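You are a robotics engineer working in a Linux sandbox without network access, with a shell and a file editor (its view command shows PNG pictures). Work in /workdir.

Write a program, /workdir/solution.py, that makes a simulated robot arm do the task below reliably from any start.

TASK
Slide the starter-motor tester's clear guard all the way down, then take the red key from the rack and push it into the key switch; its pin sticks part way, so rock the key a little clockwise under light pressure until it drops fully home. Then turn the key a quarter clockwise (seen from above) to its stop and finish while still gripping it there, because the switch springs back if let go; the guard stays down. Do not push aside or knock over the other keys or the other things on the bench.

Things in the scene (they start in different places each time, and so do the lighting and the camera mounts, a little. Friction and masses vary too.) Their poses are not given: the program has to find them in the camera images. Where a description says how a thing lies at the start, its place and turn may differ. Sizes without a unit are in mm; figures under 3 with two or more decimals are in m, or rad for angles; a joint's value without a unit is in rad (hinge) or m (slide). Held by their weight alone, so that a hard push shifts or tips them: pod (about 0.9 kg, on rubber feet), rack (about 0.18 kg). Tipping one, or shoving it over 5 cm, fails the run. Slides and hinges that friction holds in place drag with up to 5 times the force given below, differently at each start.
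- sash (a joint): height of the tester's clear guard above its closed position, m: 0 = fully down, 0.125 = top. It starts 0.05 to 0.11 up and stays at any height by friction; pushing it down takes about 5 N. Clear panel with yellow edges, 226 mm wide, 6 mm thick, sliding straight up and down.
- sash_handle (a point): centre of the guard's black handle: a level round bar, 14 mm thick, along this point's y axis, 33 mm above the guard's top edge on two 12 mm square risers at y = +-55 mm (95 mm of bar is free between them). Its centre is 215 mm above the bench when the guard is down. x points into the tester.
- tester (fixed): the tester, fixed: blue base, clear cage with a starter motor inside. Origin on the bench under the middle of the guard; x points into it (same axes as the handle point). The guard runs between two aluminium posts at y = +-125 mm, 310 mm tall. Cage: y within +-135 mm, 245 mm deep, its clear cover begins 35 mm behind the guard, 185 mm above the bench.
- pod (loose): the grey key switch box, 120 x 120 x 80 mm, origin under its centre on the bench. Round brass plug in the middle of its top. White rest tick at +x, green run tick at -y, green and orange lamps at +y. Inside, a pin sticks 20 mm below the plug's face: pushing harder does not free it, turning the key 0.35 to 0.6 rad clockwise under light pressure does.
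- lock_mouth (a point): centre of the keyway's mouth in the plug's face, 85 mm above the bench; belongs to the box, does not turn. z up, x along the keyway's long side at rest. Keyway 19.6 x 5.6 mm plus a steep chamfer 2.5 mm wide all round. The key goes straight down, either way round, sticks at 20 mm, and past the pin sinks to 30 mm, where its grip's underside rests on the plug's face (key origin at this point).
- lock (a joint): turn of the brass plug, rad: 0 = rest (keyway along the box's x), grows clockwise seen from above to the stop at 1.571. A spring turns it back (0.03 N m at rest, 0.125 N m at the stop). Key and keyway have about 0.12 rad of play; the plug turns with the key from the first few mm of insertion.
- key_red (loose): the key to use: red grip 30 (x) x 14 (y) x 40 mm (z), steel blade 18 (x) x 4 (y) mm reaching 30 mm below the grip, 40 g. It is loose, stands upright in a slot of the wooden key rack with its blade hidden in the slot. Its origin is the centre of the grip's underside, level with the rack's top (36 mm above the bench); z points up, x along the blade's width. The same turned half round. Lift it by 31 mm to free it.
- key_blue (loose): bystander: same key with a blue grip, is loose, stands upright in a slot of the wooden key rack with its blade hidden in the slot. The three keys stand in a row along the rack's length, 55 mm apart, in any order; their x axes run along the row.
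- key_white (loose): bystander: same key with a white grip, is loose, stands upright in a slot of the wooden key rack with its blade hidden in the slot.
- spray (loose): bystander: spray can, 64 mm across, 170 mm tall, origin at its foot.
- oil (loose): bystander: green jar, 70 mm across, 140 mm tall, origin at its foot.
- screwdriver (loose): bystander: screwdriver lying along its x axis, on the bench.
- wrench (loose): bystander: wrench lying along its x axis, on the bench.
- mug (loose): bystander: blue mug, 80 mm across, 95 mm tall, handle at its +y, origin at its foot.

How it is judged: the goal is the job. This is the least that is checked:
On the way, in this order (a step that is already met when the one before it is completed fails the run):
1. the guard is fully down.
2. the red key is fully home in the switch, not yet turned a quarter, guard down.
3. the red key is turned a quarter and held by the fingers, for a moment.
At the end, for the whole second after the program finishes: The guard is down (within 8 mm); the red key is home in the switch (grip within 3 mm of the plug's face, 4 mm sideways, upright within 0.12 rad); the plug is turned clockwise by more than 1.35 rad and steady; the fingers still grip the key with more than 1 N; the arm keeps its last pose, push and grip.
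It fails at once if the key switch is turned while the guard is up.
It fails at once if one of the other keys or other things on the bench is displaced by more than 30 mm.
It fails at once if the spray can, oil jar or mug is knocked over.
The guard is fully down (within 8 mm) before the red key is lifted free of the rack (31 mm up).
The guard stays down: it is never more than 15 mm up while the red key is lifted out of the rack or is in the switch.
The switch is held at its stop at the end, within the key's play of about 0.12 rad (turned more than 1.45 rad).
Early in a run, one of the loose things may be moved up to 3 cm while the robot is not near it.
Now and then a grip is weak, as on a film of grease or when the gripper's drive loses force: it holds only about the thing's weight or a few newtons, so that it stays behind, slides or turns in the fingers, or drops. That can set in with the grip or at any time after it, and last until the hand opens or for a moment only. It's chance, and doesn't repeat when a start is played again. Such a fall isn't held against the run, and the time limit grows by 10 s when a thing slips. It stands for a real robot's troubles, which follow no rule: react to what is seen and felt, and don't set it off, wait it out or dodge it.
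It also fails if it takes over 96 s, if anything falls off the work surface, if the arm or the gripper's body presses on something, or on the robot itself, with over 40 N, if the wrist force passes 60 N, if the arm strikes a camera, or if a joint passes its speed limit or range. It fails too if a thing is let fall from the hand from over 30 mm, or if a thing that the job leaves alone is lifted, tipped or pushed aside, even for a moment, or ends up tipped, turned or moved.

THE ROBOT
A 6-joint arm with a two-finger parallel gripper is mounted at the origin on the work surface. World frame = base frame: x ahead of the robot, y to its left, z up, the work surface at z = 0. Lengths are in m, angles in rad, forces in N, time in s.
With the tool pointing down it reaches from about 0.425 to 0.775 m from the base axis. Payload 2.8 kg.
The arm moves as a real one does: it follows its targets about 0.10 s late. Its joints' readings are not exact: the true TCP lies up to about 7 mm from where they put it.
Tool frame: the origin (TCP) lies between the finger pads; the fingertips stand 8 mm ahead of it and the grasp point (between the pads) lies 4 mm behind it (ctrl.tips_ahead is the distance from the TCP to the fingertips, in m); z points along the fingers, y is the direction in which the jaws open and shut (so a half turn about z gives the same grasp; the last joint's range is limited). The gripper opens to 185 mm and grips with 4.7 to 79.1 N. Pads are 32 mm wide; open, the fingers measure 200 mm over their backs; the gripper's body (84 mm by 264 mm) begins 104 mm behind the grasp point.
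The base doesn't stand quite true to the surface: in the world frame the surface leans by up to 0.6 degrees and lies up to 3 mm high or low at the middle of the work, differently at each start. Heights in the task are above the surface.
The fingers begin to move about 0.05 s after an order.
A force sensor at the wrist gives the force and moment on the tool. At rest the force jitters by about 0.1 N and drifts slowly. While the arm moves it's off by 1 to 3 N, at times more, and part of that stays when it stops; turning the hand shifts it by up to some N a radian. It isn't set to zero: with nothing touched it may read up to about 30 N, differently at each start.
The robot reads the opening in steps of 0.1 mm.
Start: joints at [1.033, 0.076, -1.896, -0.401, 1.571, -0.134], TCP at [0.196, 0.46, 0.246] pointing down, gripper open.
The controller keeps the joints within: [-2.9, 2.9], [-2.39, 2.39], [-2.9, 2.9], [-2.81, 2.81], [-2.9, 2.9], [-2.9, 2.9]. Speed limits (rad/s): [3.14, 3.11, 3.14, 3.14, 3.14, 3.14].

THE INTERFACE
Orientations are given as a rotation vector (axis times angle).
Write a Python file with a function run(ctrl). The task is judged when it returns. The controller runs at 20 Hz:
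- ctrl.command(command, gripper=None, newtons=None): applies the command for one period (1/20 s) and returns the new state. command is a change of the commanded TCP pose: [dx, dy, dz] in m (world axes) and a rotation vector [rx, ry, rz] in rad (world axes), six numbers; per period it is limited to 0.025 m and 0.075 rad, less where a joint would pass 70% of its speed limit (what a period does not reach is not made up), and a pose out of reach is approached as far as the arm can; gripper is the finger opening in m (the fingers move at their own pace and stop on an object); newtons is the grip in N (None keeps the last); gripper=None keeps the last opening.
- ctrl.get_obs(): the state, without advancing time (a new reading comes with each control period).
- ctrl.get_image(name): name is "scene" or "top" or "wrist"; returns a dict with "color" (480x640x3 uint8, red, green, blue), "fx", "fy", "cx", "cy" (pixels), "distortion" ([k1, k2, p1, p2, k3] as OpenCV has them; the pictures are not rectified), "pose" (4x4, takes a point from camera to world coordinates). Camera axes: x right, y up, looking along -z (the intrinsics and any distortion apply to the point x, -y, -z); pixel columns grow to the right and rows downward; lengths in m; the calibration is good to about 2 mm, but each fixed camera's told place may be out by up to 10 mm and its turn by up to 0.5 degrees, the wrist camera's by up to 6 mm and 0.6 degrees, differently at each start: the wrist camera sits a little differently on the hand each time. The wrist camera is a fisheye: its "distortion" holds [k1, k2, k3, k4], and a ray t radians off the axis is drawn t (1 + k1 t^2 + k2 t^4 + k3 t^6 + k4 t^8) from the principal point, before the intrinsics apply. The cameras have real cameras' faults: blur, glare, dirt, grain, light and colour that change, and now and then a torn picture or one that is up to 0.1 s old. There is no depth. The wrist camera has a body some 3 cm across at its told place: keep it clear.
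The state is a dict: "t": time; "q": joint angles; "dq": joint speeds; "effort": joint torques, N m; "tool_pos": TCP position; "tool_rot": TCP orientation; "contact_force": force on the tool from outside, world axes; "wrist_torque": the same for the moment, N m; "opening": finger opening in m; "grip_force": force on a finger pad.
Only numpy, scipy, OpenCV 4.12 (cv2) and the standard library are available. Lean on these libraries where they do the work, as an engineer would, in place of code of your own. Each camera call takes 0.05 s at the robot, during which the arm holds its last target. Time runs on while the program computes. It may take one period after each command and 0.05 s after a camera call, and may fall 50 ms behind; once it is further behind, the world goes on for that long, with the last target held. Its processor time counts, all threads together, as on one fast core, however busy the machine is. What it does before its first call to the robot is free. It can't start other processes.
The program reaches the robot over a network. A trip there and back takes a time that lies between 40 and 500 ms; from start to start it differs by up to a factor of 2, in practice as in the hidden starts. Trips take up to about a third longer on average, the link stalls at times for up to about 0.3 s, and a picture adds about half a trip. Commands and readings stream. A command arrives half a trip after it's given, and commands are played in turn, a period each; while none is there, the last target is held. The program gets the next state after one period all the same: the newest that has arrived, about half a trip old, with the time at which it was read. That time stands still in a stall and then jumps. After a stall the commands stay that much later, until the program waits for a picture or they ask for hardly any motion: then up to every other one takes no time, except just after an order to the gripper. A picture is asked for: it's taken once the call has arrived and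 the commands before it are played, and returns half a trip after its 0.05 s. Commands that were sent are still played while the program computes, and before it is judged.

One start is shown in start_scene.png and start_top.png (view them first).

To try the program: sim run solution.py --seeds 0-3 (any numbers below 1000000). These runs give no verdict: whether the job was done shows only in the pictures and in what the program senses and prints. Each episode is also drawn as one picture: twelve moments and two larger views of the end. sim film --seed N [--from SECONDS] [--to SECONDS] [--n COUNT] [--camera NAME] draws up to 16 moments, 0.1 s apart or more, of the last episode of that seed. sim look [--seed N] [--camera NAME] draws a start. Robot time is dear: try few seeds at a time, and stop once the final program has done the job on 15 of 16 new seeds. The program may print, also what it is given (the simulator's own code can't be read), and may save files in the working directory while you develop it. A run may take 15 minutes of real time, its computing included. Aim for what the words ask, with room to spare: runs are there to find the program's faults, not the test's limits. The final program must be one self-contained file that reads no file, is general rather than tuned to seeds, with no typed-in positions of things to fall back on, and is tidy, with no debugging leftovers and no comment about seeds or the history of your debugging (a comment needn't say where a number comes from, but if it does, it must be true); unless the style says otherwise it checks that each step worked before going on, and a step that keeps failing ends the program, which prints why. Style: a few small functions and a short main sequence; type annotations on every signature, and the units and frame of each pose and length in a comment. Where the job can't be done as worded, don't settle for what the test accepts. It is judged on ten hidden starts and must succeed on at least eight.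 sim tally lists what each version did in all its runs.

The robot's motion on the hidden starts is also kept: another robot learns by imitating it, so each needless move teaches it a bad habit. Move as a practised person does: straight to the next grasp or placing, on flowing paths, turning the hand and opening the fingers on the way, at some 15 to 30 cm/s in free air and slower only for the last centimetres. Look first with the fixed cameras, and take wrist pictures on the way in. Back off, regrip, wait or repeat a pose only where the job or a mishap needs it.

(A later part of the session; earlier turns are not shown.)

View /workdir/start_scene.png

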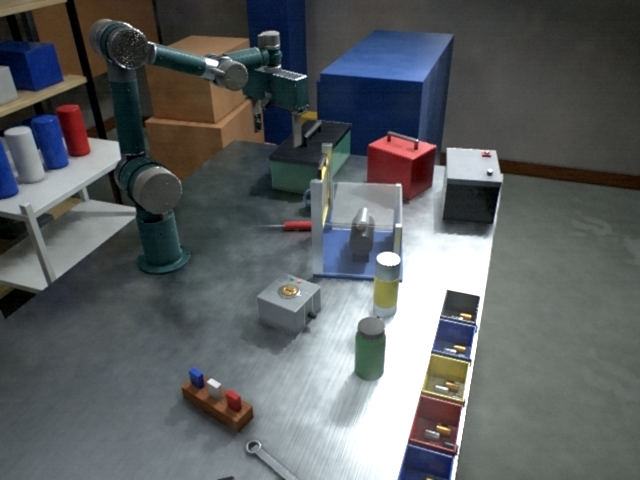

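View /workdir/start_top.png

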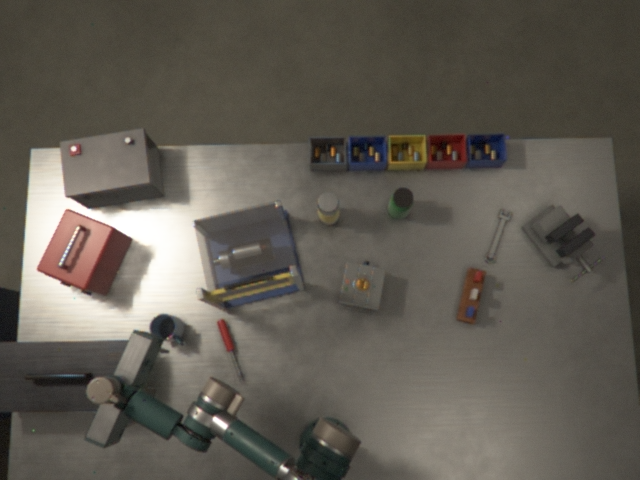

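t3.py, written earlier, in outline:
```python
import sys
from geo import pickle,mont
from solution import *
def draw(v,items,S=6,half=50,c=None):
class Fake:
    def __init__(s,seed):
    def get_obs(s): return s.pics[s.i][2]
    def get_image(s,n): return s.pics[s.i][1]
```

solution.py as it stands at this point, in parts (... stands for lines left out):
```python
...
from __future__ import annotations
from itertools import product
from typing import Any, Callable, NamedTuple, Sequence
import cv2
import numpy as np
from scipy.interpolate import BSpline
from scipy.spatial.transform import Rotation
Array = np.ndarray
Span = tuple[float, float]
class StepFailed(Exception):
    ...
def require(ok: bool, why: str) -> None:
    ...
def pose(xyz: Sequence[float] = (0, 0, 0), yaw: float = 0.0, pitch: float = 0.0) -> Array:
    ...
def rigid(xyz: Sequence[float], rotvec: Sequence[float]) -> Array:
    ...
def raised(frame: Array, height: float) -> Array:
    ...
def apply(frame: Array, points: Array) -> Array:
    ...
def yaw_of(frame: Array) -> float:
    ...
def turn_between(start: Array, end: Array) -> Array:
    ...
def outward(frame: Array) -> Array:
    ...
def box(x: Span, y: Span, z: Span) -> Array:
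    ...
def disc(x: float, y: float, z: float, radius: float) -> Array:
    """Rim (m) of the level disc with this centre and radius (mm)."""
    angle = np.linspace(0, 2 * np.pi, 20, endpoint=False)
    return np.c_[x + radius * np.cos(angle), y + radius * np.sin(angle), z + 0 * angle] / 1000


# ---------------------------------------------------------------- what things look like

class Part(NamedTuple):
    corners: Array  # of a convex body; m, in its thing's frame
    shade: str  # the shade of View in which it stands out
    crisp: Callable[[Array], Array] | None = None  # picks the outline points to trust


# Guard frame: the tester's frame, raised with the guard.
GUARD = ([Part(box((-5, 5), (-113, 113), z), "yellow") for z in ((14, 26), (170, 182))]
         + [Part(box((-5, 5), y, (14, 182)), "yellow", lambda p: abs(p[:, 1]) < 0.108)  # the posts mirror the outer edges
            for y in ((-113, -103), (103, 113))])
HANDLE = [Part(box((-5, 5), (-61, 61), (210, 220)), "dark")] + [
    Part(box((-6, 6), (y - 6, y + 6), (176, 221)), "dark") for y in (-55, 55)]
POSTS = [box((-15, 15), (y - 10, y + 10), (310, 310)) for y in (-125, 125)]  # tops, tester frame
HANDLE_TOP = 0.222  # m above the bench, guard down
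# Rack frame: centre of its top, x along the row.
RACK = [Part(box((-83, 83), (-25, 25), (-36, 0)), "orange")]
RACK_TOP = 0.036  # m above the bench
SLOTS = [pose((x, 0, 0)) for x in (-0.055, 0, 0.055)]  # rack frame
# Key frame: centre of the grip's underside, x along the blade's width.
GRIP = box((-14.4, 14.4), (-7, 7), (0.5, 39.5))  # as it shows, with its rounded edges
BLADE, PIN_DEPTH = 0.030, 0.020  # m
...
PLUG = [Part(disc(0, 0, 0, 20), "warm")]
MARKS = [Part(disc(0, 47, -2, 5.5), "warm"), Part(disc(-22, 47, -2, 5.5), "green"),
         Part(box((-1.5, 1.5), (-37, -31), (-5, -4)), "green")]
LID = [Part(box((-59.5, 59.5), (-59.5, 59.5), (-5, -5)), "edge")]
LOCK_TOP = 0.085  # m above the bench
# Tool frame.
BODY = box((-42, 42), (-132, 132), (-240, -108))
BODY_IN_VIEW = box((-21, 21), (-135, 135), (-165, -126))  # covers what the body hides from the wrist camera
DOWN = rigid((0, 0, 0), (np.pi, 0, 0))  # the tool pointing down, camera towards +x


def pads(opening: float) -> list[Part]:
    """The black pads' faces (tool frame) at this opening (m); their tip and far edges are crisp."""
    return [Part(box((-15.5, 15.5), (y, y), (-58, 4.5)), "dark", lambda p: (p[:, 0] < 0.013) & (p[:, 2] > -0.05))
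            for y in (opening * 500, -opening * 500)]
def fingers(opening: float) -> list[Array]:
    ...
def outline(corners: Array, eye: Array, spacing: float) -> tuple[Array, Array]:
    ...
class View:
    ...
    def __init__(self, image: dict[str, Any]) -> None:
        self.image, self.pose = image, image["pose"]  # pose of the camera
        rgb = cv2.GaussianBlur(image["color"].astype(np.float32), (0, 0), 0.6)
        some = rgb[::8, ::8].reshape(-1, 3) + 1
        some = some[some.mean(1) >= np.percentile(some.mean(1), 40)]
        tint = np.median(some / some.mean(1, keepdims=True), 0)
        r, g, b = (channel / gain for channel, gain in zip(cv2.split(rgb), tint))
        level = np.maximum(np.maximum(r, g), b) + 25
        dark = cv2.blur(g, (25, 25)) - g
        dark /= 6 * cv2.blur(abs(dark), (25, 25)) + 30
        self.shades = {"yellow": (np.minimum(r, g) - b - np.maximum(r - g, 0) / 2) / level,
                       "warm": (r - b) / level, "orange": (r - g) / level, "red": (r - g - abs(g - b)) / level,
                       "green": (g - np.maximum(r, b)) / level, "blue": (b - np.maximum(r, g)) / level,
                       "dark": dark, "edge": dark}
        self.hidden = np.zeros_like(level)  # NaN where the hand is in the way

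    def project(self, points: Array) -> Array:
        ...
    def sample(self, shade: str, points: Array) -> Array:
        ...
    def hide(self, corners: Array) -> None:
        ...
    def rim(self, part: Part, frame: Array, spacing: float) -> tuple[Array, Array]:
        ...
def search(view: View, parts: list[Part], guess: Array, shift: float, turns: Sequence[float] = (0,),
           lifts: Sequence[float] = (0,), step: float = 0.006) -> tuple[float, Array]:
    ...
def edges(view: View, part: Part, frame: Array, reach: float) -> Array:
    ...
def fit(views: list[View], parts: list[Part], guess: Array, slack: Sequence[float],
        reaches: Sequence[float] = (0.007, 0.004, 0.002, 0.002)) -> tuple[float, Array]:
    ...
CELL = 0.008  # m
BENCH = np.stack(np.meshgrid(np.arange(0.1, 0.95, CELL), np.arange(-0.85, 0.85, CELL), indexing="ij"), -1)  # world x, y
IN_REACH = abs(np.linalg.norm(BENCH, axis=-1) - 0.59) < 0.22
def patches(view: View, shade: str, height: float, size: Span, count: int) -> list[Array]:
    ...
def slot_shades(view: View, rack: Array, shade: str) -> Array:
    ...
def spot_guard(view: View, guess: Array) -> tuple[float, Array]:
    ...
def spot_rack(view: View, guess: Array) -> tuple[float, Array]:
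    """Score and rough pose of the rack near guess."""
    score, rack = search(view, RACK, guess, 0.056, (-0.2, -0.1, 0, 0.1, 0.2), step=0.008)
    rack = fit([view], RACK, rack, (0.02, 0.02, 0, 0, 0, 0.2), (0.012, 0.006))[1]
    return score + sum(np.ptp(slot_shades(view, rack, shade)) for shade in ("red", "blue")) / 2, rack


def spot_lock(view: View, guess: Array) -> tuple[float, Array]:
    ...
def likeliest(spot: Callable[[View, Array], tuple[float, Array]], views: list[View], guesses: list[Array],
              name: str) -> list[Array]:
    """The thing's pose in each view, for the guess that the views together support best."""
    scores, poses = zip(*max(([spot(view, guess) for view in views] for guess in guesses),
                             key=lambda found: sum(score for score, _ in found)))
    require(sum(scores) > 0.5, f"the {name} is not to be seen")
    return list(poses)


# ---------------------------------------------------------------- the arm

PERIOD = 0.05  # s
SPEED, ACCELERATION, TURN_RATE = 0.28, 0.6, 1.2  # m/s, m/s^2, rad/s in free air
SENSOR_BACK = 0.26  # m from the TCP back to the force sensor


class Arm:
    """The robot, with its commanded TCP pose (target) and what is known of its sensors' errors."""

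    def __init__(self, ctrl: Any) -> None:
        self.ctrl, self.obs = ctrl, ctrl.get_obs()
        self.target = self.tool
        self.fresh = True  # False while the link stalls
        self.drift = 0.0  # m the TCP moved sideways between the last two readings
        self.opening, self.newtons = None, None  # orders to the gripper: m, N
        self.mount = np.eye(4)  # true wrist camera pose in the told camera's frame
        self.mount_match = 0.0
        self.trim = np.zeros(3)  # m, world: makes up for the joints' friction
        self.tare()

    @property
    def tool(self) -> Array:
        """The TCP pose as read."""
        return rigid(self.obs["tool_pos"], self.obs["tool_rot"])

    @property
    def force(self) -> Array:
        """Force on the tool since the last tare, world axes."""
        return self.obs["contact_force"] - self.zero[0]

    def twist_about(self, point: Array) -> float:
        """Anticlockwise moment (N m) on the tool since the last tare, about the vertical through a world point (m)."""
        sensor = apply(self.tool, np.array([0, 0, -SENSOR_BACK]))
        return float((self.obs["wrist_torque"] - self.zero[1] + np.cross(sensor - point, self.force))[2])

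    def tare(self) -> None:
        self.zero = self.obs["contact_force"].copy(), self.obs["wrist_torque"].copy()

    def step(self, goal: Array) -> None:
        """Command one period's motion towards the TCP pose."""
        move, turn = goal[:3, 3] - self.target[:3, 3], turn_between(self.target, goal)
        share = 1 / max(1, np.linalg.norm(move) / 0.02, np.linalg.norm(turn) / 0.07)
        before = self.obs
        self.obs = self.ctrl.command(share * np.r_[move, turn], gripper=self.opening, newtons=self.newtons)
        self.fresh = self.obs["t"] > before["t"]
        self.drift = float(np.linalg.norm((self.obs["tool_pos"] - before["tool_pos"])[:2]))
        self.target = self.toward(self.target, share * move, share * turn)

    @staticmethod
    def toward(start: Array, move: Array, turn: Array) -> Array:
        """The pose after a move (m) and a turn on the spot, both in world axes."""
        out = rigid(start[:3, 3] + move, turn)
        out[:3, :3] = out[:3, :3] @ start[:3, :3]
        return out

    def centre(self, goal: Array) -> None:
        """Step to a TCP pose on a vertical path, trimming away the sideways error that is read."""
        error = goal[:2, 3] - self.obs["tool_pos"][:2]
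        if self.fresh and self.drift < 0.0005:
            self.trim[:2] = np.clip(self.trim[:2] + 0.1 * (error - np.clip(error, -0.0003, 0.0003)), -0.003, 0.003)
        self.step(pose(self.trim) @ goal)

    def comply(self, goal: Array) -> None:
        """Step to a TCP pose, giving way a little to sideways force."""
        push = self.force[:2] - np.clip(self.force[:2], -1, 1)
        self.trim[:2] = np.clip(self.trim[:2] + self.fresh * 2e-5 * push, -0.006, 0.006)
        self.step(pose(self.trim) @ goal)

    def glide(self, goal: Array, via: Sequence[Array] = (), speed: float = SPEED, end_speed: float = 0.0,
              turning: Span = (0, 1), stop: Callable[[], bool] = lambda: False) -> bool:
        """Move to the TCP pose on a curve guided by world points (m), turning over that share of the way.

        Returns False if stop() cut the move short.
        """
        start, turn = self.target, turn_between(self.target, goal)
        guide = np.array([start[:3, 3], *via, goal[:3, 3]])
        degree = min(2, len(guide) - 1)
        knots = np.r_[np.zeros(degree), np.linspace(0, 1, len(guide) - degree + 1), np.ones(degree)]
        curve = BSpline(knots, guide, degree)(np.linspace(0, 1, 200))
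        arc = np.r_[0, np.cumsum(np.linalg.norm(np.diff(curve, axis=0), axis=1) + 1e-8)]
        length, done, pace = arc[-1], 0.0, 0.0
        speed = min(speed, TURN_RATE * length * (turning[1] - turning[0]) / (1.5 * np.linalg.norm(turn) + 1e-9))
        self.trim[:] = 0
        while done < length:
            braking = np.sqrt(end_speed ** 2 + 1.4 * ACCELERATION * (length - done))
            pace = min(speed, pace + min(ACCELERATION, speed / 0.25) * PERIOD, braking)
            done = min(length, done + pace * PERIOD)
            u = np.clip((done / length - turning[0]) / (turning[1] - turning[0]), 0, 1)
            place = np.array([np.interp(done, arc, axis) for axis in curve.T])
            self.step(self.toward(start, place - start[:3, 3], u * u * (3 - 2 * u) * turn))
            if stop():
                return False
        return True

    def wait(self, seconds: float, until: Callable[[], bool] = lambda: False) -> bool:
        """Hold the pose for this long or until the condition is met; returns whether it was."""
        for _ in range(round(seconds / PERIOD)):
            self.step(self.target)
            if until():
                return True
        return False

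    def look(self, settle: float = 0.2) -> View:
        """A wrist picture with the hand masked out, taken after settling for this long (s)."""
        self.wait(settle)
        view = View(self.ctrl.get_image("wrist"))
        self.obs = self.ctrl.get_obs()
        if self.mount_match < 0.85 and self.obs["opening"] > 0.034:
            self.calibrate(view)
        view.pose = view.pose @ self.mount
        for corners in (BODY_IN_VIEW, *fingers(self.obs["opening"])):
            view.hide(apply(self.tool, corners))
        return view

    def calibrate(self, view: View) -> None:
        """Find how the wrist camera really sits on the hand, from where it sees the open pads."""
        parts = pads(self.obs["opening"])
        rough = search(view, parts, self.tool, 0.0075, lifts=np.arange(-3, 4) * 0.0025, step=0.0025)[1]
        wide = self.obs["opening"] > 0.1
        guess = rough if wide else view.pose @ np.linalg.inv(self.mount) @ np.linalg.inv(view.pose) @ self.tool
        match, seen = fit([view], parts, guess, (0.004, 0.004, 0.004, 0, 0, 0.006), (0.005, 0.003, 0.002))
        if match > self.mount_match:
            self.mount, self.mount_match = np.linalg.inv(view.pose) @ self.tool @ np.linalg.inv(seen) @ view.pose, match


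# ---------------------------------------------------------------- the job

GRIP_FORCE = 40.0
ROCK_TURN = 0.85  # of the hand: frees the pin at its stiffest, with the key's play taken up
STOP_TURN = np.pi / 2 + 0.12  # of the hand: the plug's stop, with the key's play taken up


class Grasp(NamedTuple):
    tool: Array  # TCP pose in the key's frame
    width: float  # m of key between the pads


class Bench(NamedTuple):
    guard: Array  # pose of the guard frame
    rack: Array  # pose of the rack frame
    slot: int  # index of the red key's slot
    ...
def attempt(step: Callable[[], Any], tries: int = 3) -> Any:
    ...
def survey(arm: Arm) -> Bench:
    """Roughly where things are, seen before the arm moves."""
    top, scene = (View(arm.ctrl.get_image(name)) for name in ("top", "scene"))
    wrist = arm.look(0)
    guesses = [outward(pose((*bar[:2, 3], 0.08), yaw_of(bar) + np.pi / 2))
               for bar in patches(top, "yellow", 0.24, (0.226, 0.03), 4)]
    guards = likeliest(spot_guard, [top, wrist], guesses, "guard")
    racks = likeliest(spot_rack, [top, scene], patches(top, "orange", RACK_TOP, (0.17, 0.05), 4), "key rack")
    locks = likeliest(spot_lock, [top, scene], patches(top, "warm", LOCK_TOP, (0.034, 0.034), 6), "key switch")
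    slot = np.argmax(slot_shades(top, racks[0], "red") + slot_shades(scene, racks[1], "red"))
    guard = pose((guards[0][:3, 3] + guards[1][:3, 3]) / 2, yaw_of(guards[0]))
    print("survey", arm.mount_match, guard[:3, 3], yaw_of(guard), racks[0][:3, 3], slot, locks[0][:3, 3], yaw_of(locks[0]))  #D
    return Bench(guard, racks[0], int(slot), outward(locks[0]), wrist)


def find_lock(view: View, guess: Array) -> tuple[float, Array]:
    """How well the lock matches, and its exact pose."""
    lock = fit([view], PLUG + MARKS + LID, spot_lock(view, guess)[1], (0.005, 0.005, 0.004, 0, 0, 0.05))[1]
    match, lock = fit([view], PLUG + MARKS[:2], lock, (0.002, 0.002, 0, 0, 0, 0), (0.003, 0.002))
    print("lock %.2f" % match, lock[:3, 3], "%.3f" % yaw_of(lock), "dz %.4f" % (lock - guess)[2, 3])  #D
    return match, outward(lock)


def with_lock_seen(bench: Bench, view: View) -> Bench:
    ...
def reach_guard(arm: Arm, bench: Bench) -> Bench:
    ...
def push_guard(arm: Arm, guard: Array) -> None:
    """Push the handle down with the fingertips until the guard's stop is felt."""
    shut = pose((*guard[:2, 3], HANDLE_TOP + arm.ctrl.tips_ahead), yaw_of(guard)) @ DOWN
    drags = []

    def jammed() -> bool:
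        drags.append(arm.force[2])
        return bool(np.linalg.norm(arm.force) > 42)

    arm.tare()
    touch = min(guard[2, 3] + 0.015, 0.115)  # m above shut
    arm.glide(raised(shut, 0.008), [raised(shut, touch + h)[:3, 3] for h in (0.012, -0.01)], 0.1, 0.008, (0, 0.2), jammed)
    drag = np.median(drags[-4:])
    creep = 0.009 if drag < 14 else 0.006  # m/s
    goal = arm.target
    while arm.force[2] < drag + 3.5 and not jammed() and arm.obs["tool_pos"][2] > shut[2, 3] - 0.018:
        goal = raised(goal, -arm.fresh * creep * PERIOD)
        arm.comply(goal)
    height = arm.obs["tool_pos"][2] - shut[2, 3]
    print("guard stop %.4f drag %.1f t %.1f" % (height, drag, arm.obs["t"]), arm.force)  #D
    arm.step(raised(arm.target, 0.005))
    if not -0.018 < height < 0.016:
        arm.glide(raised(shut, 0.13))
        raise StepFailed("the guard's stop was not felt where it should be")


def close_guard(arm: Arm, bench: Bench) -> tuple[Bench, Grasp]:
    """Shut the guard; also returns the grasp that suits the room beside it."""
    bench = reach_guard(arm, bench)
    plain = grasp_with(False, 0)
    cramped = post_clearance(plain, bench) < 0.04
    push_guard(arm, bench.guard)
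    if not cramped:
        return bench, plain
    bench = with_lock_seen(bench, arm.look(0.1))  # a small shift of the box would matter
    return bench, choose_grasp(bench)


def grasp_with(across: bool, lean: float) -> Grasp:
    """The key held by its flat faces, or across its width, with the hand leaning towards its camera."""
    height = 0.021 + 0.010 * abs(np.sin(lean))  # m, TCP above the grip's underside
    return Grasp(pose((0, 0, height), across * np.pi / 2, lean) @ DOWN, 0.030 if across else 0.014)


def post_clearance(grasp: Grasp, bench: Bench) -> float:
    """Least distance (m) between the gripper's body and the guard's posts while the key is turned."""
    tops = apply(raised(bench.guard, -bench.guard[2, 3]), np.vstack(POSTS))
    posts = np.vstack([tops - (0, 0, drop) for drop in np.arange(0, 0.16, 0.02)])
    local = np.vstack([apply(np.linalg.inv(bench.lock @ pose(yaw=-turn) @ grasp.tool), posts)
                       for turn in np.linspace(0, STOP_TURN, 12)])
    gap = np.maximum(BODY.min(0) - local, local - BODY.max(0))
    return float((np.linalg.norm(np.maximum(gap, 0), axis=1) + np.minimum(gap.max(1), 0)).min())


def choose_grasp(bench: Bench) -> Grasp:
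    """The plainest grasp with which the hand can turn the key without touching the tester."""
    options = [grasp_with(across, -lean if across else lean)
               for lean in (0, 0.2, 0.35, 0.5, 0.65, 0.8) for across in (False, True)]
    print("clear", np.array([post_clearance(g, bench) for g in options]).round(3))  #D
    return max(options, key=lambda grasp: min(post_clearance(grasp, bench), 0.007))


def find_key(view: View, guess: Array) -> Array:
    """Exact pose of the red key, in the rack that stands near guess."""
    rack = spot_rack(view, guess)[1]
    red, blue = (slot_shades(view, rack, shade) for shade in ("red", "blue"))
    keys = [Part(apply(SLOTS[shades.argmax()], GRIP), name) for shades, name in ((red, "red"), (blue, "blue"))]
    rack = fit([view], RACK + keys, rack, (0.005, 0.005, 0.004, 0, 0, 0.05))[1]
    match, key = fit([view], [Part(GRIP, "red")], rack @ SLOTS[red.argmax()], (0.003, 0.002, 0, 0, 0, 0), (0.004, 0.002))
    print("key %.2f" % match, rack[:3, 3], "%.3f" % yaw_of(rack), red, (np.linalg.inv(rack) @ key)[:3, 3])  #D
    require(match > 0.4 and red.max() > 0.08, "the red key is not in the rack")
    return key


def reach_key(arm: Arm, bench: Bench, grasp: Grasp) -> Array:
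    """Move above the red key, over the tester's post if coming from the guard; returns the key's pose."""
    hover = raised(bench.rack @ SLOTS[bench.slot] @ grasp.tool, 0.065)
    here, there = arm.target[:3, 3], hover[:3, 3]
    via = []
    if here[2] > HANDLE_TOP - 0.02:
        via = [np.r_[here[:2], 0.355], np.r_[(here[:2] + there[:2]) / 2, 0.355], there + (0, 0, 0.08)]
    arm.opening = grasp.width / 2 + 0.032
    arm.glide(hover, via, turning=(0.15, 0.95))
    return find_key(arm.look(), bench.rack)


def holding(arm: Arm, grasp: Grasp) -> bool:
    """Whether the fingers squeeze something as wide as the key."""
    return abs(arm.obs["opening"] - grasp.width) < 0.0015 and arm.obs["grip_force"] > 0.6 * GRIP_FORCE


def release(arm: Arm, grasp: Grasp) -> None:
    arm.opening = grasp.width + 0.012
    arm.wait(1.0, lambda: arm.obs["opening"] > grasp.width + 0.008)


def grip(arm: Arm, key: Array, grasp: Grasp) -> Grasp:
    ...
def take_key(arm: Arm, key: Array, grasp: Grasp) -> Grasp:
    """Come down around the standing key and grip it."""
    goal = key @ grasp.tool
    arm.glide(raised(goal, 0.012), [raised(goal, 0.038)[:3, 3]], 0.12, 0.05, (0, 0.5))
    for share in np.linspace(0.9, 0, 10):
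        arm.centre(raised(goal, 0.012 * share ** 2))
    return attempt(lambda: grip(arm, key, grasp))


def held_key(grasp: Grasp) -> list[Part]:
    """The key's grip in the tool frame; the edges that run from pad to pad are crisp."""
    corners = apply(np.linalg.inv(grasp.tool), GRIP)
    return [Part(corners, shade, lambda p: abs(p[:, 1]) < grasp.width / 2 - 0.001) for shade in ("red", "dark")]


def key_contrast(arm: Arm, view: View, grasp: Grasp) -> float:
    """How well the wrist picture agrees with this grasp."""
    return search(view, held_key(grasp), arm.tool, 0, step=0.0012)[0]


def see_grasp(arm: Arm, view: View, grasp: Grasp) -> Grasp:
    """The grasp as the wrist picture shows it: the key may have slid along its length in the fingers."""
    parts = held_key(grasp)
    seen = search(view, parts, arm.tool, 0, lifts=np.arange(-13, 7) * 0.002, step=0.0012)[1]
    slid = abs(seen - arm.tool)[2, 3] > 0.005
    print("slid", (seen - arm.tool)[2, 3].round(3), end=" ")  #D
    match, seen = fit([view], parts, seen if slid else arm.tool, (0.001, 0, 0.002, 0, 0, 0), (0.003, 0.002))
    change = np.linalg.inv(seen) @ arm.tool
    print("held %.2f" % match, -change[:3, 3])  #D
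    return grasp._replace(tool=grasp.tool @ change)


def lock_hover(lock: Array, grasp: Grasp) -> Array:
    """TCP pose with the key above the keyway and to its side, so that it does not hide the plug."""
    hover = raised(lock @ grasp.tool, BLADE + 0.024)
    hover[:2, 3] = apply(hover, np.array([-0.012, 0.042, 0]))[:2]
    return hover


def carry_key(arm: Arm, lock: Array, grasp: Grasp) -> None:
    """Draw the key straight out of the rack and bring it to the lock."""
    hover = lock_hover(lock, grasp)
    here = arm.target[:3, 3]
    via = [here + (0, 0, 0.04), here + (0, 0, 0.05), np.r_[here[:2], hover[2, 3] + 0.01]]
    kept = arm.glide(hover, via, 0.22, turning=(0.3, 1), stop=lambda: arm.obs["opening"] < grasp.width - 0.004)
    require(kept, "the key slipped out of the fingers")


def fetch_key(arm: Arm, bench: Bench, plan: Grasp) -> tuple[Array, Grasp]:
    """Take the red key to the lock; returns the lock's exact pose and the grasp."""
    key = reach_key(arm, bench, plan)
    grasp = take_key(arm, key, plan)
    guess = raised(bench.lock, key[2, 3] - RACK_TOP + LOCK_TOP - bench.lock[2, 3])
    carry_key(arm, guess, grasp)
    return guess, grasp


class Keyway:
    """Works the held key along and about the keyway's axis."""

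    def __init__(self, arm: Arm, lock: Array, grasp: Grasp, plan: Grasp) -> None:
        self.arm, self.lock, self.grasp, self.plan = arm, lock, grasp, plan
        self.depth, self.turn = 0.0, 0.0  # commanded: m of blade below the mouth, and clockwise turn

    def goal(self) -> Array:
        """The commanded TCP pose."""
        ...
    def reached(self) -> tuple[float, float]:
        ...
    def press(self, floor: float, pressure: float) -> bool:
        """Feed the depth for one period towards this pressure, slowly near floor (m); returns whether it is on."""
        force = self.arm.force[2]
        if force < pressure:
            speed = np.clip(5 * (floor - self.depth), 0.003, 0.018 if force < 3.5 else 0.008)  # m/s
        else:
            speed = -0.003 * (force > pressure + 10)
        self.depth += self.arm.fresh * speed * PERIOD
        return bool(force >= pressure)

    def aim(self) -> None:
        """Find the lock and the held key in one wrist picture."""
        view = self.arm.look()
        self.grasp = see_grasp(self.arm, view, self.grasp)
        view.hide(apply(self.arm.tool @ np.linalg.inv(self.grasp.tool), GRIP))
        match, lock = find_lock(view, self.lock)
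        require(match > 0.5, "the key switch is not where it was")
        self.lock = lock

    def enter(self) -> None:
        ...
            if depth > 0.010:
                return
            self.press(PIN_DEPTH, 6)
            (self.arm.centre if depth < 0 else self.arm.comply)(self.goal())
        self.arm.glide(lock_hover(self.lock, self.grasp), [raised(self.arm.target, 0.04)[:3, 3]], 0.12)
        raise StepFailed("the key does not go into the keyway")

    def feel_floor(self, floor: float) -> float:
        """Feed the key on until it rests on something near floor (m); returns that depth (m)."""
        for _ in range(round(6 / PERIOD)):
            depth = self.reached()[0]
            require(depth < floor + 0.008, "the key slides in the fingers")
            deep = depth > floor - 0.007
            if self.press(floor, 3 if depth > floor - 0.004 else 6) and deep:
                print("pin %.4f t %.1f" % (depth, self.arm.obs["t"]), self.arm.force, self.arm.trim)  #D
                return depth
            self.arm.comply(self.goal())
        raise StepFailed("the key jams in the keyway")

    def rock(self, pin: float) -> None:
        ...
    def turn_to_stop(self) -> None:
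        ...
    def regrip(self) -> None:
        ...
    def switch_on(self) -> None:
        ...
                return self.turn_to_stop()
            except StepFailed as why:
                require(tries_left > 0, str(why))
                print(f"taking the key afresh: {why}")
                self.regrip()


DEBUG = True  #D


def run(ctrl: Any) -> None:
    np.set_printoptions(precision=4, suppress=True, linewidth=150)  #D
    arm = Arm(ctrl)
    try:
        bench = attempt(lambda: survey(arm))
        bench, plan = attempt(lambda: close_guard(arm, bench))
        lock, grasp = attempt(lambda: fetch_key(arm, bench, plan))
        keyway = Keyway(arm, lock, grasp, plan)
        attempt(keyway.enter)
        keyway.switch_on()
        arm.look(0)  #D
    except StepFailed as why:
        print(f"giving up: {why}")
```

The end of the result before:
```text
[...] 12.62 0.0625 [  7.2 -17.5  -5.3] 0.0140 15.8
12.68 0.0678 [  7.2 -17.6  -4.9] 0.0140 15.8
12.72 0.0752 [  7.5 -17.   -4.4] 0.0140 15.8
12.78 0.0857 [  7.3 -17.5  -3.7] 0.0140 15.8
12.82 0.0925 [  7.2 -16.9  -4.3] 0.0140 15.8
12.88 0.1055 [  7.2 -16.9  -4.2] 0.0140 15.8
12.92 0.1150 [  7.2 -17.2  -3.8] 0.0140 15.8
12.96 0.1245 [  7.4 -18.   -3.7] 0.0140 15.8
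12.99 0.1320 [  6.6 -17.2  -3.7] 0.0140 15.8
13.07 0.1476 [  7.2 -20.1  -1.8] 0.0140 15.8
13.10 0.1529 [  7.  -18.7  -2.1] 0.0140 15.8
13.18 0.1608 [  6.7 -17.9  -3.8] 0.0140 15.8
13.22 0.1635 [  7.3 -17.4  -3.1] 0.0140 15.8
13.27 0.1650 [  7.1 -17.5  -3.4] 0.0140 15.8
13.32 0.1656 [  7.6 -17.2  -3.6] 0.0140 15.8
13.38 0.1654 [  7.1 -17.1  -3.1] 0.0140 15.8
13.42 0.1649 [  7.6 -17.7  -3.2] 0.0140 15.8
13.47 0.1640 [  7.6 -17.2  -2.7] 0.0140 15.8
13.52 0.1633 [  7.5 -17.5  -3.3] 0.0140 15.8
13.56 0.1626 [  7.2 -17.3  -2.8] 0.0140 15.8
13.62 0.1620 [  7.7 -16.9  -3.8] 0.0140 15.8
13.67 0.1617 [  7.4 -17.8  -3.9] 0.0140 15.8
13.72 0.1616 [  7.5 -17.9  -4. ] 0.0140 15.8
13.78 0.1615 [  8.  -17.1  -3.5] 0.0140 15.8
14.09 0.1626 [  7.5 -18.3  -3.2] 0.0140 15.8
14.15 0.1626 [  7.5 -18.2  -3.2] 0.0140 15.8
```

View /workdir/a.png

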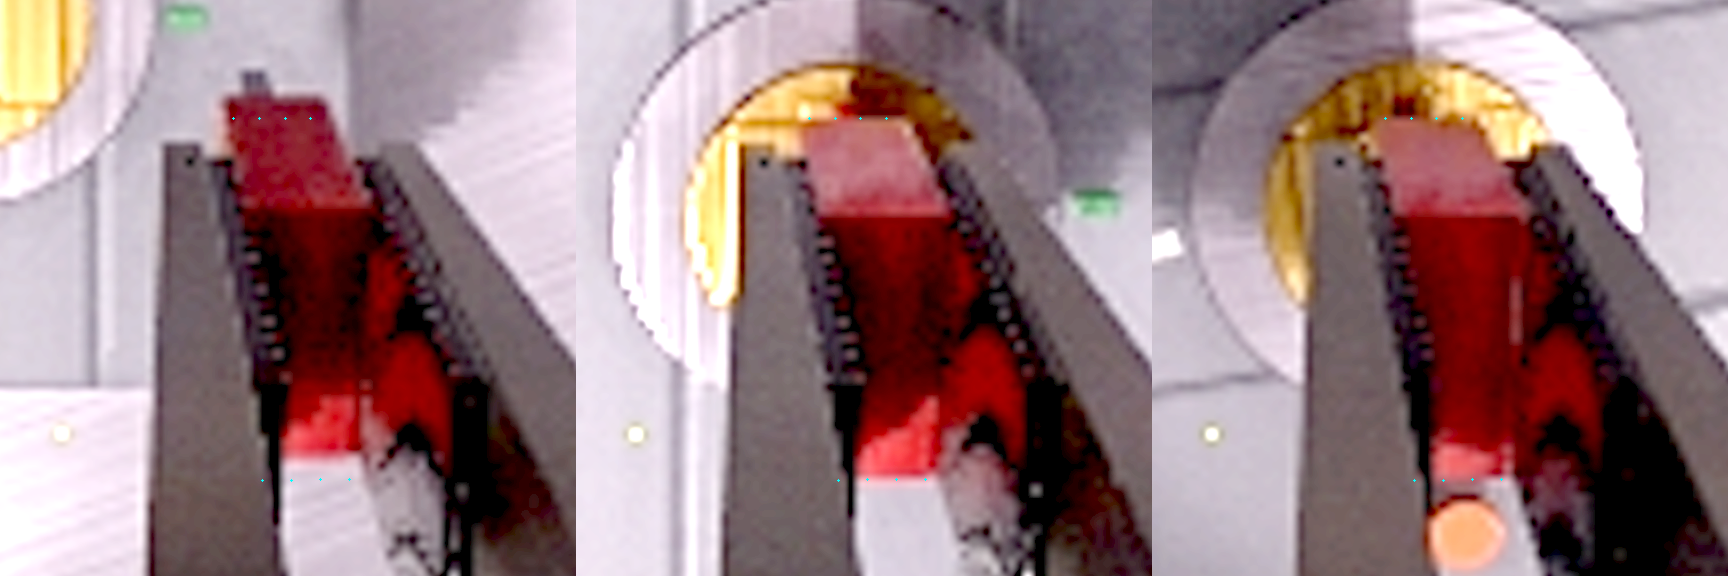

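```bash
cd /workdir; python3 - <<'E'
s=open('solution.py').read()
def rep(a,b):
    global s
    assert a in s,a
    s=s.replace(a,b)
def cut(a,b,new):
    global s
    i=s.index(a);j=s.index(b,i);s=s[:i]+new+s[j:]
rep("level = np.maximum(np.maximum(r, g), b) + 25","level = np.maximum(np.maximum(r, g), b) + 6 + 0.1 * some.mean()")
rep('''POSTS = [box((-15, 15), (y - 10, y + 10), (310, 310)) for y in (-125, 125)]  # tops, tester frame
''','''# Points (m, tester frame) along the posts' corners and the cage's upper side edges.
TESTER_EDGES = np.vstack([box((-15, 15), (y - 10, y + 10), (z, z + 10)) for y in (-125, 125) for z in range(140, 310, 40)]
                         + [box((x, x + 20), (-135, 135), (185, 185)) for x in range(25, 245, 40)])
''')
rep('''DOWN = rigid''','''CAMERA = box((60, 100), (-40, 0), (-222, -182))
DOWN = rigid''')
rep("lock = fit([view], PLUG + MARKS + LID, spot_lock(view, guess)[1], (0.005, 0.005, 0.004, 0, 0, 0.05))[1]","lock = fit([view], PLUG + MARKS + LID, spot_lock(view, guess)[1], (0.005, 0.005, 0.0005, 0, 0, 0.05))[1]")
rep("arm.glide(raised(shut, 0.008), [","arm.glide(raised(shut, 0.005), [")
rep("0.1, 0.008, (0, 0.2), jammed)","0.1, 0.007, (0, 0.2), jammed)")
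rep("creep = 0.009 if drag < 14 else 0.006","creep = 0.008 if drag < 14 else 0.004")
rep("arm.step(raised(arm.target, 0.005))","arm.step(raised(arm.target, 0.008))")
cut("def close_guard(","def grasp_with(",'''def close_guard(arm: Arm, bench: Bench) -> Bench:
    bench = reach_guard(arm, bench)
    push_guard(arm, bench.guard)
    return bench


''')
cut("def post_clearance(","def find_key(",'''def clearance(grasp: Grasp, bench: Bench) -> float:
    """Least distance (m) from the gripper's body and camera to the tester while the key is turned."""
    points = apply(raised(bench.guard, -bench.guard[2, 3]), TESTER_EDGES)
    local = np.vstack([apply(np.linalg.inv(bench.lock @ pose(yaw=-turn) @ grasp.tool), points)
                       for turn in np.linspace(0, STOP_TURN, 14)])
    gaps = np.vstack([np.maximum(body.min(0) - local, local - body.max(0)) for body in (BODY, CAMERA)])
    return float((np.linalg.norm(np.maximum(gaps, 0), axis=1) + np.minimum(gaps.max(1), 0)).min())


def plan_grasp(arm: Arm, bench: Bench) -> tuple[Bench, Grasp]:
    """The plainest grasp that clears the tester; where room is tight, the box is looked at on the way over it."""
    options = [grasp_with(across, -lean if across else lean)
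               for lean in (0, 0.2, 0.35, 0.5, 0.65, 0.8) for across in (False, True)]
    if clearance(options[0], bench) > 0.045:
        return bench, options[0]
    place = bench.lock[:2, 3] + 0.2 * (bench.rack - bench.lock)[:2, 3]
    here, yaw = arm.target[:3, 3], (yaw_of(bench.guard) + yaw_of(bench.rack)) / 2
    arm.glide(pose((*place, 0.34), yaw) @ DOWN, [np.r_[here[:2], OVER_POSTS], np.r_[(here[:2] + place) / 2, OVER_POSTS]],
              turning=(0.3, 1))
    bench = with_lock_seen(bench, arm.look(0.15))
    print("clear", np.array([clearance(g, bench) for g in options]).round(3))  #D
    return bench, max(options, key=lambda grasp: min(clearance(grasp, bench), 0.009))


''')
rep("GRIP_FORCE = 40.0\n","GRIP_FORCE = 40.0\nOVER_POSTS = 0.355  # m, TCP height at which the fingers pass over the tester\n")
cut("    via = []\n","    arm.opening = grasp.width / 2",'''    via = [there + (0, 0, 0.08)] if here[2] > there[2] + 0.08 else []
    if np.linalg.norm(here[:2] - bench.guard[:2, 3]) < 0.05:
        via = [np.r_[here[:2], OVER_POSTS], np.r_[(here[:2] + there[:2]) / 2, OVER_POSTS], *via]
''')
rep("    return attempt(lambda: grip(arm, key, grasp))\n","    return grip(arm, key, grasp)\n")
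cut("def held_key(","def lock_hover(",'''def held_key(grasp: Grasp) -> list[Part]:
    """The key's grip in the tool frame; the edges that run from pad to pad are crisp."""
    corners = apply(np.linalg.inv(grasp.tool), GRIP)
    return [Part(corners, shade, lambda p: abs(p[:, 1]) < grasp.width / 2 - 0.001) for shade in ("red", "dark")]


def see_grasp(arm: Arm, view: View, grasp: Grasp) -> tuple[Grasp, bool]:
    """The grasp as the wrist picture shows it, and whether the key has slid or tilted in the fingers."""
    parts = held_key(grasp)
    near = fit([view], parts, arm.tool, (0.001, 0, 0.002, 0, 0, 0), (0.002, 0.002))[1]
    contrast, far = max((search(view, parts, arm.tool @ pose(pitch=tilt), 0, lifts=np.arange(-11, 3) * 0.002, step=0.0012)
                         for tilt in np.arange(-7, 8) * 0.05), key=lambda found: found[0])
    far = fit([view], parts, far, (0.0003, 0, 0.003, 0, 0.04, 0), (0.002, 0.002))[1]
    gain = contrast - search(view, parts, arm.tool, 0, step=0.0012)[0]
    slipped = gain > 0.2
    for f in (near, far): c = np.linalg.inv(arm.tool) @ f; print("held", c[:3, 3], "%.3f" % Rotation.from_matrix(c[:3, :3]).as_rotvec()[1], end=" ")  #D
    print("contrast %.2f gain %.2f" % (contrast, gain))  #D
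    return grasp._replace(tool=grasp.tool @ np.linalg.inv(far if slipped else near) @ arm.tool), slipped


''')
cut("def carry_key(","def fetch_key(",'''def carry_key(arm: Arm, lock: Array, grasp: Grasp) -> None:
    """Draw the key straight out of the rack and bring it to the lock; a grip that fails in the slot is given up."""
    start, hover = arm.target, lock_hover(lock, grasp)
    here = start[:3, 3]

    def weak_in_slot() -> bool:
        return not holding(arm, grasp) and arm.target[2, 3] - here[2] < BLADE - 0.003

    via = [here + (0, 0, 0.04), here + (0, 0, 0.05), np.r_[here[:2], hover[2, 3] + 0.01]]
    if arm.glide(hover, via, 0.22, turning=(0.3, 1), ramp=0.6, stop=lambda: weak_in_slot() or empty(arm, grasp)):
        return
    if weak_in_slot():
        arm.glide(start, speed=0.08)
        release(arm, grasp)
    raise StepFailed("the key slipped in the fingers")


''')
rep('''def release(''','''def empty(arm: Arm, grasp: Grasp) -> bool:
    """Whether the key has left the fingers."""
    return arm.obs["opening"] < grasp.width - 0.004


def release(''')
rep("turning: Span = (0, 1), stop:","turning: Span = (0, 1), ramp: float = 0.25, stop:")
rep("speed / 0.25) * PERIOD","speed / ramp) * PERIOD")
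rep("(0, 0.2), jammed)","(0, 0.2), stop=jammed)")
rep('''        self.depth, self.turn = 0.0, 0.0  # commanded: m of blade below the mouth, and clockwise turn
''','''        self.depth, self.turn = 0.0, 0.0  # commanded: m of blade below the mouth, and clockwise turn
        self.rate = 1.0 if abs(plan.tool[2, 2]) > 0.999 else 0.5  # rad/s; a leaning hand swings the whole arm round
        self.slipped = self.rocked = self.home = False
''')
rep("speed = -0.003 * (force > pressure + 10)","speed = np.clip(0.001 * (pressure + 10 - force), -0.012, 0)")
rep("self.grasp = see_grasp(self.arm, view, self.grasp)","require(not empty(self.arm, self.grasp), \"the key has dropped\")\n        self.grasp, slipped = see_grasp(self.arm, view, self.grasp)\n        self.slipped |= slipped")
cut("    def feel_floor(","DEBUG = True",'''    def check_grip(self) -> None:
        require(holding(self.arm, self.grasp) and not self.slipped, "the grip on the key has failed")
        require(np.linalg.norm(self.arm.force) < 40, "the hand runs into something")

    def feel_floor(self, floor: float) -> float:
        """Feed the key on until it rests on something near floor (m); returns that depth (m)."""
        for _ in range(round(6 / PERIOD)):
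            depth = self.reached()[0]
            self.check_grip()
            require(depth < floor + 0.008, "the key slides in the fingers")
            if self.press(floor, 3 if depth > floor - 0.004 else 6) and depth > floor - 0.008:
                print("pin %.4f t %.1f" % (depth, self.arm.obs["t"]), self.arm.force, self.arm.trim)  #D
                return depth
            self.arm.comply(self.goal())
        raise StepFailed("the key jams in the keyway")

    def rock(self, pin: float) -> None:
        """Turn a little under light pressure until the key has dropped from the pin (m deep) to its seat.

        A key that was rocked before a regrip may have dropped already; then a full rock does not move it.
        """
        seat, may_be_home, waited = pin + BLADE - PIN_DEPTH, self.rocked, 0
        for _ in range(round(8 / PERIOD)):
            depth, turn = self.reached()
            self.rocked |= self.turn > 0.2
            self.check_grip()
            require(depth < seat + 0.002, "the key slides in the fingers")
            dropping = depth > pin + 0.001
            pressed = self.press(seat + 0.0005 if dropping else pin, 8 if waited else 4.5)
            if pressed and depth > seat - 0.001 or waited > 15 and may_be_home and depth < pin + 0.002:
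                print("seat %.4f turn %.2f t %.1f" % (depth, self.turn, self.arm.obs["t"]), self.arm.force)  #D
                return
            if pressed:
                self.turn = min(ROCK_TURN, self.turn + 0.6 * self.rate * PERIOD)
                waited += turn > ROCK_TURN - 0.02
            require(waited < 25, "the key does not drop past the pin")
            self.arm.step(pose(self.arm.trim) @ self.goal())
        raise StepFailed("the key does not reach its seat")

    def turn_to_stop(self) -> None:
        """Turn on until the stop is felt, or certainly reached, and check the grip there."""
        rate, twists, lowest = 0.0, [], self.depth + 0.005
        while self.turn < STOP_TURN + 0.08:
            self.check_grip()
            rate = min(rate + 4 * self.rate * PERIOD, np.clip(4 * (STOP_TURN - self.turn), 0.12, self.rate))  # rad/s
            self.turn += rate * PERIOD * (self.arm.fresh or rate > 0.2)
            self.press(0, 3)
            self.depth = min(self.depth, lowest)
            self.arm.step(pose(self.arm.trim) @ self.goal())
            twists.append(self.arm.twist_about(self.lock[:3, 3]))
            if self.reached()[1] > STOP_TURN - 0.02 and twists[-1] > np.median(twists[-12:]) + 0.06:
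                break
        print("stop %.3f %.3f t %.1f" % (self.reached()[1], self.turn, self.arm.obs["t"]), self.arm.force, "%.3f" % (twists[-1] - np.median(twists[-12:])))  #D
        self.arm.wait(0.3)
        self.check_grip()
        require(self.reached()[1] > STOP_TURN - 0.03, "the key does not turn to the stop")

    def regrip(self) -> None:
        """Let the switch back to rest and take the key afresh, where it stands in the keyway."""
        if self.turn > 0:
            self.turn = 0.0
            self.arm.swing(self.lock @ pose((0, 0, BLADE - self.depth)), self.goal(), self.rate)
        release(self.arm, self.plan)
        self.depth, self.grasp, self.slipped = BLADE if self.home else PIN_DEPTH, self.plan, False
        self.arm.glide(self.goal(), speed=0.08)
        self.arm.wait(0.3)
        self.arm.tare()
        self.grasp = attempt(lambda: grip(self.arm, raised(self.lock, BLADE - self.depth), self.plan))

    def switch_on(self) -> None:
        """Seat the entered key and turn it to the stop; after a slip, take it afresh and go on."""
        for tries_left in (3, 2, 1, 0):
            try:
                floor = self.feel_floor(BLADE if self.home else PIN_DEPTH)
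                if not self.home:
                    self.rock(floor)
                self.home = True
                return self.turn_to_stop()
            except StepFailed as why:
                require(tries_left > 0, str(why))
                print(f"taking the key afresh: {why}")
                self.regrip()


''')
rep('''        if self.turn > 0:
            self.turn = 0.0
            self.arm.swing(self.lock @ pose((0, 0, BLADE - self.depth)), self.goal(), self.rate)
''','''        turn, self.depth = self.turn, self.reached()[0]
        for phase in np.linspace(0, np.pi, 1 + int(np.ceil(1.5 * turn / self.rate / PERIOD))):
            self.turn = turn * (1 + np.cos(phase)) / 2
            self.arm.step(pose(self.arm.trim) @ self.goal())
''')
rep("bench, plan = attempt(lambda: close_guard(arm, bench))","bench = attempt(lambda: close_guard(arm, bench))\n        bench, plan = plan_grasp(arm, bench)")
open('solution.py','w').write(s)
E
cat > t9.py <<'E'
from t3 import *
import solution,time,io,contextlib
rng=np.random.default_rng(0)
def quiet(f,*a):
    with contextlib.redirect_stdout(io.StringIO()):
        try: return f(*a)
        except StepFailed as e: return None
for s in (0,1,2,3,4,5,6,7,9,11,13,15,23):
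    f=Fake(s);a=Arm(f);g=grasp_with(False,.35 if s==6 else 0);V=list(views(s))
    held=[x for x in V if x[2]['opening']<.02][0];rk=[x for x in V if x[2]['opening']>.03 and x[1][2,3]<.15][0]
    a.obs=held[2];t=time.process_time();print(s,end=' ');see_grasp(a,held[0],g);t=time.process_time()-t
    T=rk[1];yaw=yaw_of(T);res=[]
    key=pose((*T[:2,3],.036),yaw)
    r=max([spot_rack(rk[0],key@pose((x,0,0))) for x in(-.055,0,.055)],key=lambda x:x[0])[1]
    for k in range(12):
        o=quiet(find_key,rk[0],pose((*rng.uniform(-.035,.035,2),0))@r@pose(yaw=rng.uniform(-.12,.12)));res.append(np.full(3,np.nan) if o is None else o[:3,3])
    res=np.array(res);d=np.linalg.norm(res-np.nanmedian(res,0),axis=1)*1000;print('    key',np.nanmedian(res,0),d.round(1),'t %.2f'%t)
E
python3 t9.py
```

```text
0 held [ 0.0007 -0.      0.001 ] -0.000 held [-0.      0.      0.0039] -0.000 contrast 0.73 gain 0.14
    key [ 0.4455 -0.3715  0.034 ] [0. 0. 0. 0. 0. 0. 0. 0. 0. 0. 0. 0.] t 0.06
1 held [0.0004 0.     0.0005] 0.000 held [0.     0.     0.0013] 0.006 contrast 0.73 gain 0.00
    key [ 0.4405 -0.2942  0.0331] [0. 0. 0. 0. 0. 0. 0. 0. 0. 0. 0. 0.] t 0.07
2 held [ 0.0007 -0.      0.0009] 0.000 held [-0.      0.      0.0035] 0.003 contrast 0.69 gain 0.09
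    key [ 0.5895 -0.2385  0.0303] [0. 0. 0. 0. 0. 0. 0. 0. 0. 0. 0. 0.] t 0.08
3 held [ 0.0001 -0.      0.0001] 0.000 held [ 0.     -0.      0.0003] 0.002 contrast 0.67 gain 0.00
    key [ 0.4226 -0.2674  0.0319] [0. 0. 0. 0. 0. 0. 0. 0. 0. 0. 0. 0.] t 0.08
4 held [-0.0001 -0.     -0.    ] -0.000 held [-0.      0.      0.0022] -0.051 contrast 0.67 gain 0.21
    key [ 0.5452 -0.2498  0.035 ] [ 0.  0.  0.  0.  0.  0.  0.  0.  0.  0. 22. 22.] t 0.08
5 held [0.0002 0.     0.0002] 0.000 held [0.     0.     0.0065] 0.053 contrast 0.59 gain 0.51
    key [ 0.5028 -0.1889  0.0346] [ 2.6  0.6 11.9  2.6  0.   2.6  0.1  0.   0.   0.5 18.1  0.7] t 0.07
6 held [ 0.0001 -0.      0.    ] 0.000 held [ 0.0007 -0.      0.0014] -0.052 contrast 0.46 gain 0.12
    key [ 0.5395 -0.2573  0.0329] [0. 0. 0. 0. 0. 0. 0. 0. 0. 0. 0. 0.] t 0.08
7 held [ 0.0002 -0.      0.0001] 0.000 held [-0.    -0.     0.001] 0.008 contrast 0.70 gain 0.02
    key [ 0.4557 -0.3484  0.0328] [0.2 0.  0.  0.  0.  0.  0.  0.1 0.  0.  0.1 0.1] t 0.07
9 held [0.0001 0.     0.0001] 0.000 held [0.     0.     0.0003] 0.002 contrast 0.50 gain 0.00
    key [ 0.5416 -0.2938  0.0319] [ 0.  0.  0.  0.  0.  0. nan  0.  0.  0.  0.  0.] t 0.07
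11 held [-0.0002  0.     -0.    ] -0.000 held [-0.      0.     -0.0003] -0.014 contrast 0.59 gain 0.00
    key [ 0.4298 -0.237   0.0315] [nan  0.  0.  0.  0.  0.  0.  0.  0.  0.  0.  0.] t 0.07
13 held [0.0003 0.     0.0003] 0.000 held [-0.0001  0.      0.0181] -0.336 contrast 0.60 gain 0.02
    key [ 0.5084 -0.3476  0.0301] [0. 0. 0. 0. 0. 0. 0. 0. 0. 9. 0. 0.] t 0.06
15 held [ 0.0005 -0.      0.001 ] 0.000 held [-0.      0.      0.0034] -0.002 contrast 0.63 gain 0.07
    key [ 0.5718 -0.3053  0.0328] [nan 0.5 0.6 0.4 0.6 0.6 0.4 0.4 0.4 0.6 0.4 nan] t 0.07
23 held [0.0002 0.     0.0004] -0.000 held [-0.      0.      0.0016] -0.003 contrast 0.75 gain 0.00
    key [ 0.5889 -0.3866  0.0379] [0. 0. 0. 0. 0. 0. 0. 0. 0. 0. 0. 0.] t 0.06
```

```bash
cd /workdir; cat > ed.py <<'E'
s=open('solution.py').read()
def rep(a,b):
    global s
    assert a in s,a
    s=s.replace(a,b)
def cut(a,b,new):
    global s
    i=s.index(a);j=s.index(b,i);s=s[:i]+new+s[j:]
def save(): open('solution.py','w').write(s)
E
python3 - <<'E'
from ed import *
cut("def find_key(","    print(\"key",'''def find_key(view: View, bench: Bench) -> Array:
    """Exact pose of the red key, in the rack that may have been nudged since the survey."""
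    red, blue = bench.slots
    parts = RACK + [Part(apply(SLOTS[red], GRIP), "red"), Part(apply(SLOTS[blue], GRIP), "blue")]
    rack = search(view, parts, bench.rack, 0.056, (-0.2, -0.1, 0, 0.1, 0.2), step=0.007)[1]
    rack = search(view, parts, rack, 0.009, (-0.06, -0.03, 0, 0.03, 0.06), step=0.003)[1]
    rack = fit([view], parts, rack, (0.005, 0.005, 0.003, 0, 0, 0.05), (0.005, 0.003, 0.002))[1]
    match, key = fit([view], [Part(GRIP, "red")], rack @ SLOTS[red], (0.002, 0.002, 0, 0, 0, 0), (0.003, 0.002))
    redness = slot_shades(view, rack, "red")
''')
rep('''"%.3f" % yaw_of(rack), red, (np''','''"%.3f" % yaw_of(rack), redness, (np''')
rep("match > 0.4 and red.max() > 0.08","match > 0.4 and redness[red] > 0.08 and redness.argmax() == red")
rep("find_key(arm.look(), bench.rack)","find_key(arm.look(), bench)")
rep("SLOTS[bench.slot]","SLOTS[bench.slots[0]]")
rep("    slot: int  # index of the red key's slot","    slots: list[int]  # indices of the red and the blue key's slots")
rep('''    slot = np.argmax(slot_shades(top, racks[0], "red") + slot_shades(scene, racks[1], "red"))
''','''    slots = [int(np.argmax(slot_shades(top, racks[0], shade) + slot_shades(scene, racks[1], shade)))
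             for shade in ("red", "blue")]
''')
rep("racks[0][:3, 3], slot,","racks[0][:3, 3], slots,");rep("int(slot), outward","slots, outward")
rep("RACK, guess, 0.056, (-0.2, -0.1, 0, 0.1, 0.2)","RACK, guess, 0.032, (-0.1, 0, 0.1)")
cut("    contrast, far = max(","    far = fit(",'''    tries = [(search(view, parts, arm.tool @ pose(pitch=tilt), 0, lifts=np.arange(-11, 3) * 0.002, step=0.0012), tilt)
             for tilt in np.arange(-7, 8) * 0.05]
    contrast, far = max(((score - 0.5 * abs(tilt), frame) for (score, frame), tilt in tries), key=lambda found: found[0])
''')
rep("gain = contrast - search(view, parts, arm.tool, 0, step=0.0012)[0]","gain = contrast - search(view, parts, arm.tool, 0.0012, step=0.0012)[0]")
rep("slipped = gain > 0.2","slipped = gain > 0.12")
save()
E
python3 - <<'E'
s=open('/workdir/t9.py').read()
i=s.index("    T=rk[1]");j=s.index("    res=np.array")
s=s[:i]+'''    f.i=2;f.get_image=lambda n:[p[1] for p in f.pics if p[0]==n][0];t=time.process_time();b=quiet(survey,Arm(f));t=time.process_time()-t;res=[]
    for k in range(12):
        o=quiet(find_key,rk[0],b._replace(rack=pose((*rng.uniform(-.025,.025,2),0))@b.rack@pose(yaw=rng.uniform(-.12,.12))));res.append(np.full(3,np.nan) if o is None else o[:3,3])
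'''+s[j:]
open('/workdir/t9.py','w').write(s)
E
python3 t9.py
```

```text
0 held [ 0.0007 -0.      0.001 ] -0.000 held [-0.      0.      0.0039] -0.000 contrast 0.73 gain 0.01
    key [ 0.4455 -0.3714  0.0342] [0.  0.  0.  0.  0.  0.  0.  0.  0.1 0.1 0.  0. ] t 0.73
1 held [0.0004 0.     0.0005] 0.000 held [0.     0.     0.0013] 0.006 contrast 0.73 gain -0.01
    key [ 0.4405 -0.2942  0.0335] [0.  0.  0.1 0.  0.  0.  0.  0.  0.  0.  0.  0. ] t 0.68
2 held [ 0.0007 -0.      0.0009] 0.000 held [-0.      0.      0.0035] 0.003 contrast 0.69 gain -0.00
    key [ 0.5898 -0.2384  0.0312] [0.  0.1 0.  0.1 0.  0.1 0.  0.  0.1 0.  0.  0. ] t 0.68
3 held [ 0.0001 -0.      0.0001] 0.000 held [ 0.     -0.      0.0003] 0.002 contrast 0.67 gain 0.00
    key [ 0.4228 -0.2674  0.0327] [0.  0.  0.  0.  0.  0.  0.1 0.  0.  0.  0.1 0.1] t 0.68
4 held [-0.0001 -0.     -0.    ] -0.000 held [-0.      0.      0.0005] -0.010 contrast 0.66 gain 0.02
    key [ 0.5452 -0.2497  0.0352] [0.  0.1 0.  0.  0.  0.1 0.  0.  0.  0.1 0.1 0. ] t 0.69
5 held [0.0002 0.     0.0002] 0.000 held [0.     0.     0.0065] 0.053 contrast 0.56 gain -0.10
    key [ 0.5035 -0.1888  0.0365] [0.  0.1 0.1 0.1 0.1 0.2 0.2 0.2 0.1 0.1 0.1 0. ] t 0.69
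6 held [ 0.0001 -0.      0.    ] 0.000 held [ 0.0007 -0.      0.0014] -0.052 contrast 0.43 gain 0.10
    key [ 0.5396 -0.2573  0.033 ] [0.  0.  0.  0.  0.  0.  0.  0.1 0.  0.  0.  0. ] t 0.72
7 held [ 0.0002 -0.      0.0001] 0.000 held [-0.    -0.     0.001] 0.008 contrast 0.70 gain -0.02
    key [ 0.4559 -0.3485  0.0337] [0.1 0.1 0.1 0.1 0.  0.1 0.  0.1 0.  0.1 0.  0.1] t 0.73
9 held [0.0001 0.     0.0001] 0.000 held [0.     0.     0.0003] 0.002 contrast 0.50 gain 0.00
    key [ 0.5417 -0.2937  0.0323] [0.  0.  0.  0.  0.  0.  0.1 0.  0.  0.1 0.  0. ] t 0.65
11 held [-0.0002  0.     -0.    ] -0.000 held [-0.      0.     -0.0003] -0.014 contrast 0.59 gain 0.00
    key [ 0.43   -0.2368  0.0324] [0.  0.  0.1 0.  0.1 0.1 0.  0.  0.1 0.  0.  0. ] t 0.63
13 held [0.0003 0.     0.0003] 0.000 held [-0.      0.      0.0015] 0.005 contrast 0.58 gain -0.17
    key [ 0.5085 -0.3475  0.0309] [0.  0.  0.1 0.  0.1 0.1 0.1 0.  0.1 0.  0.  0.1] t 0.62
15 held [ 0.0005 -0.      0.001 ] 0.000 held [-0.      0.      0.0034] -0.002 contrast 0.63 gain -0.03
    key [ 0.5719 -0.3051  0.0334] [0.1 0.1 0.1 0.  0.2 0.1 0.  0.1 0.  0.2 0.1 0. ] t 0.58
23 held [0.0002 0.     0.0004] -0.000 held [-0.      0.      0.0016] -0.003 contrast 0.75 gain 0.00
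    key [ 0.5887 -0.3866  0.0374] [0.2 0.1 0.2 0.2 0.2 0.1 0.  0.  0.  0.3 0.2 0.3] t 0.62
```

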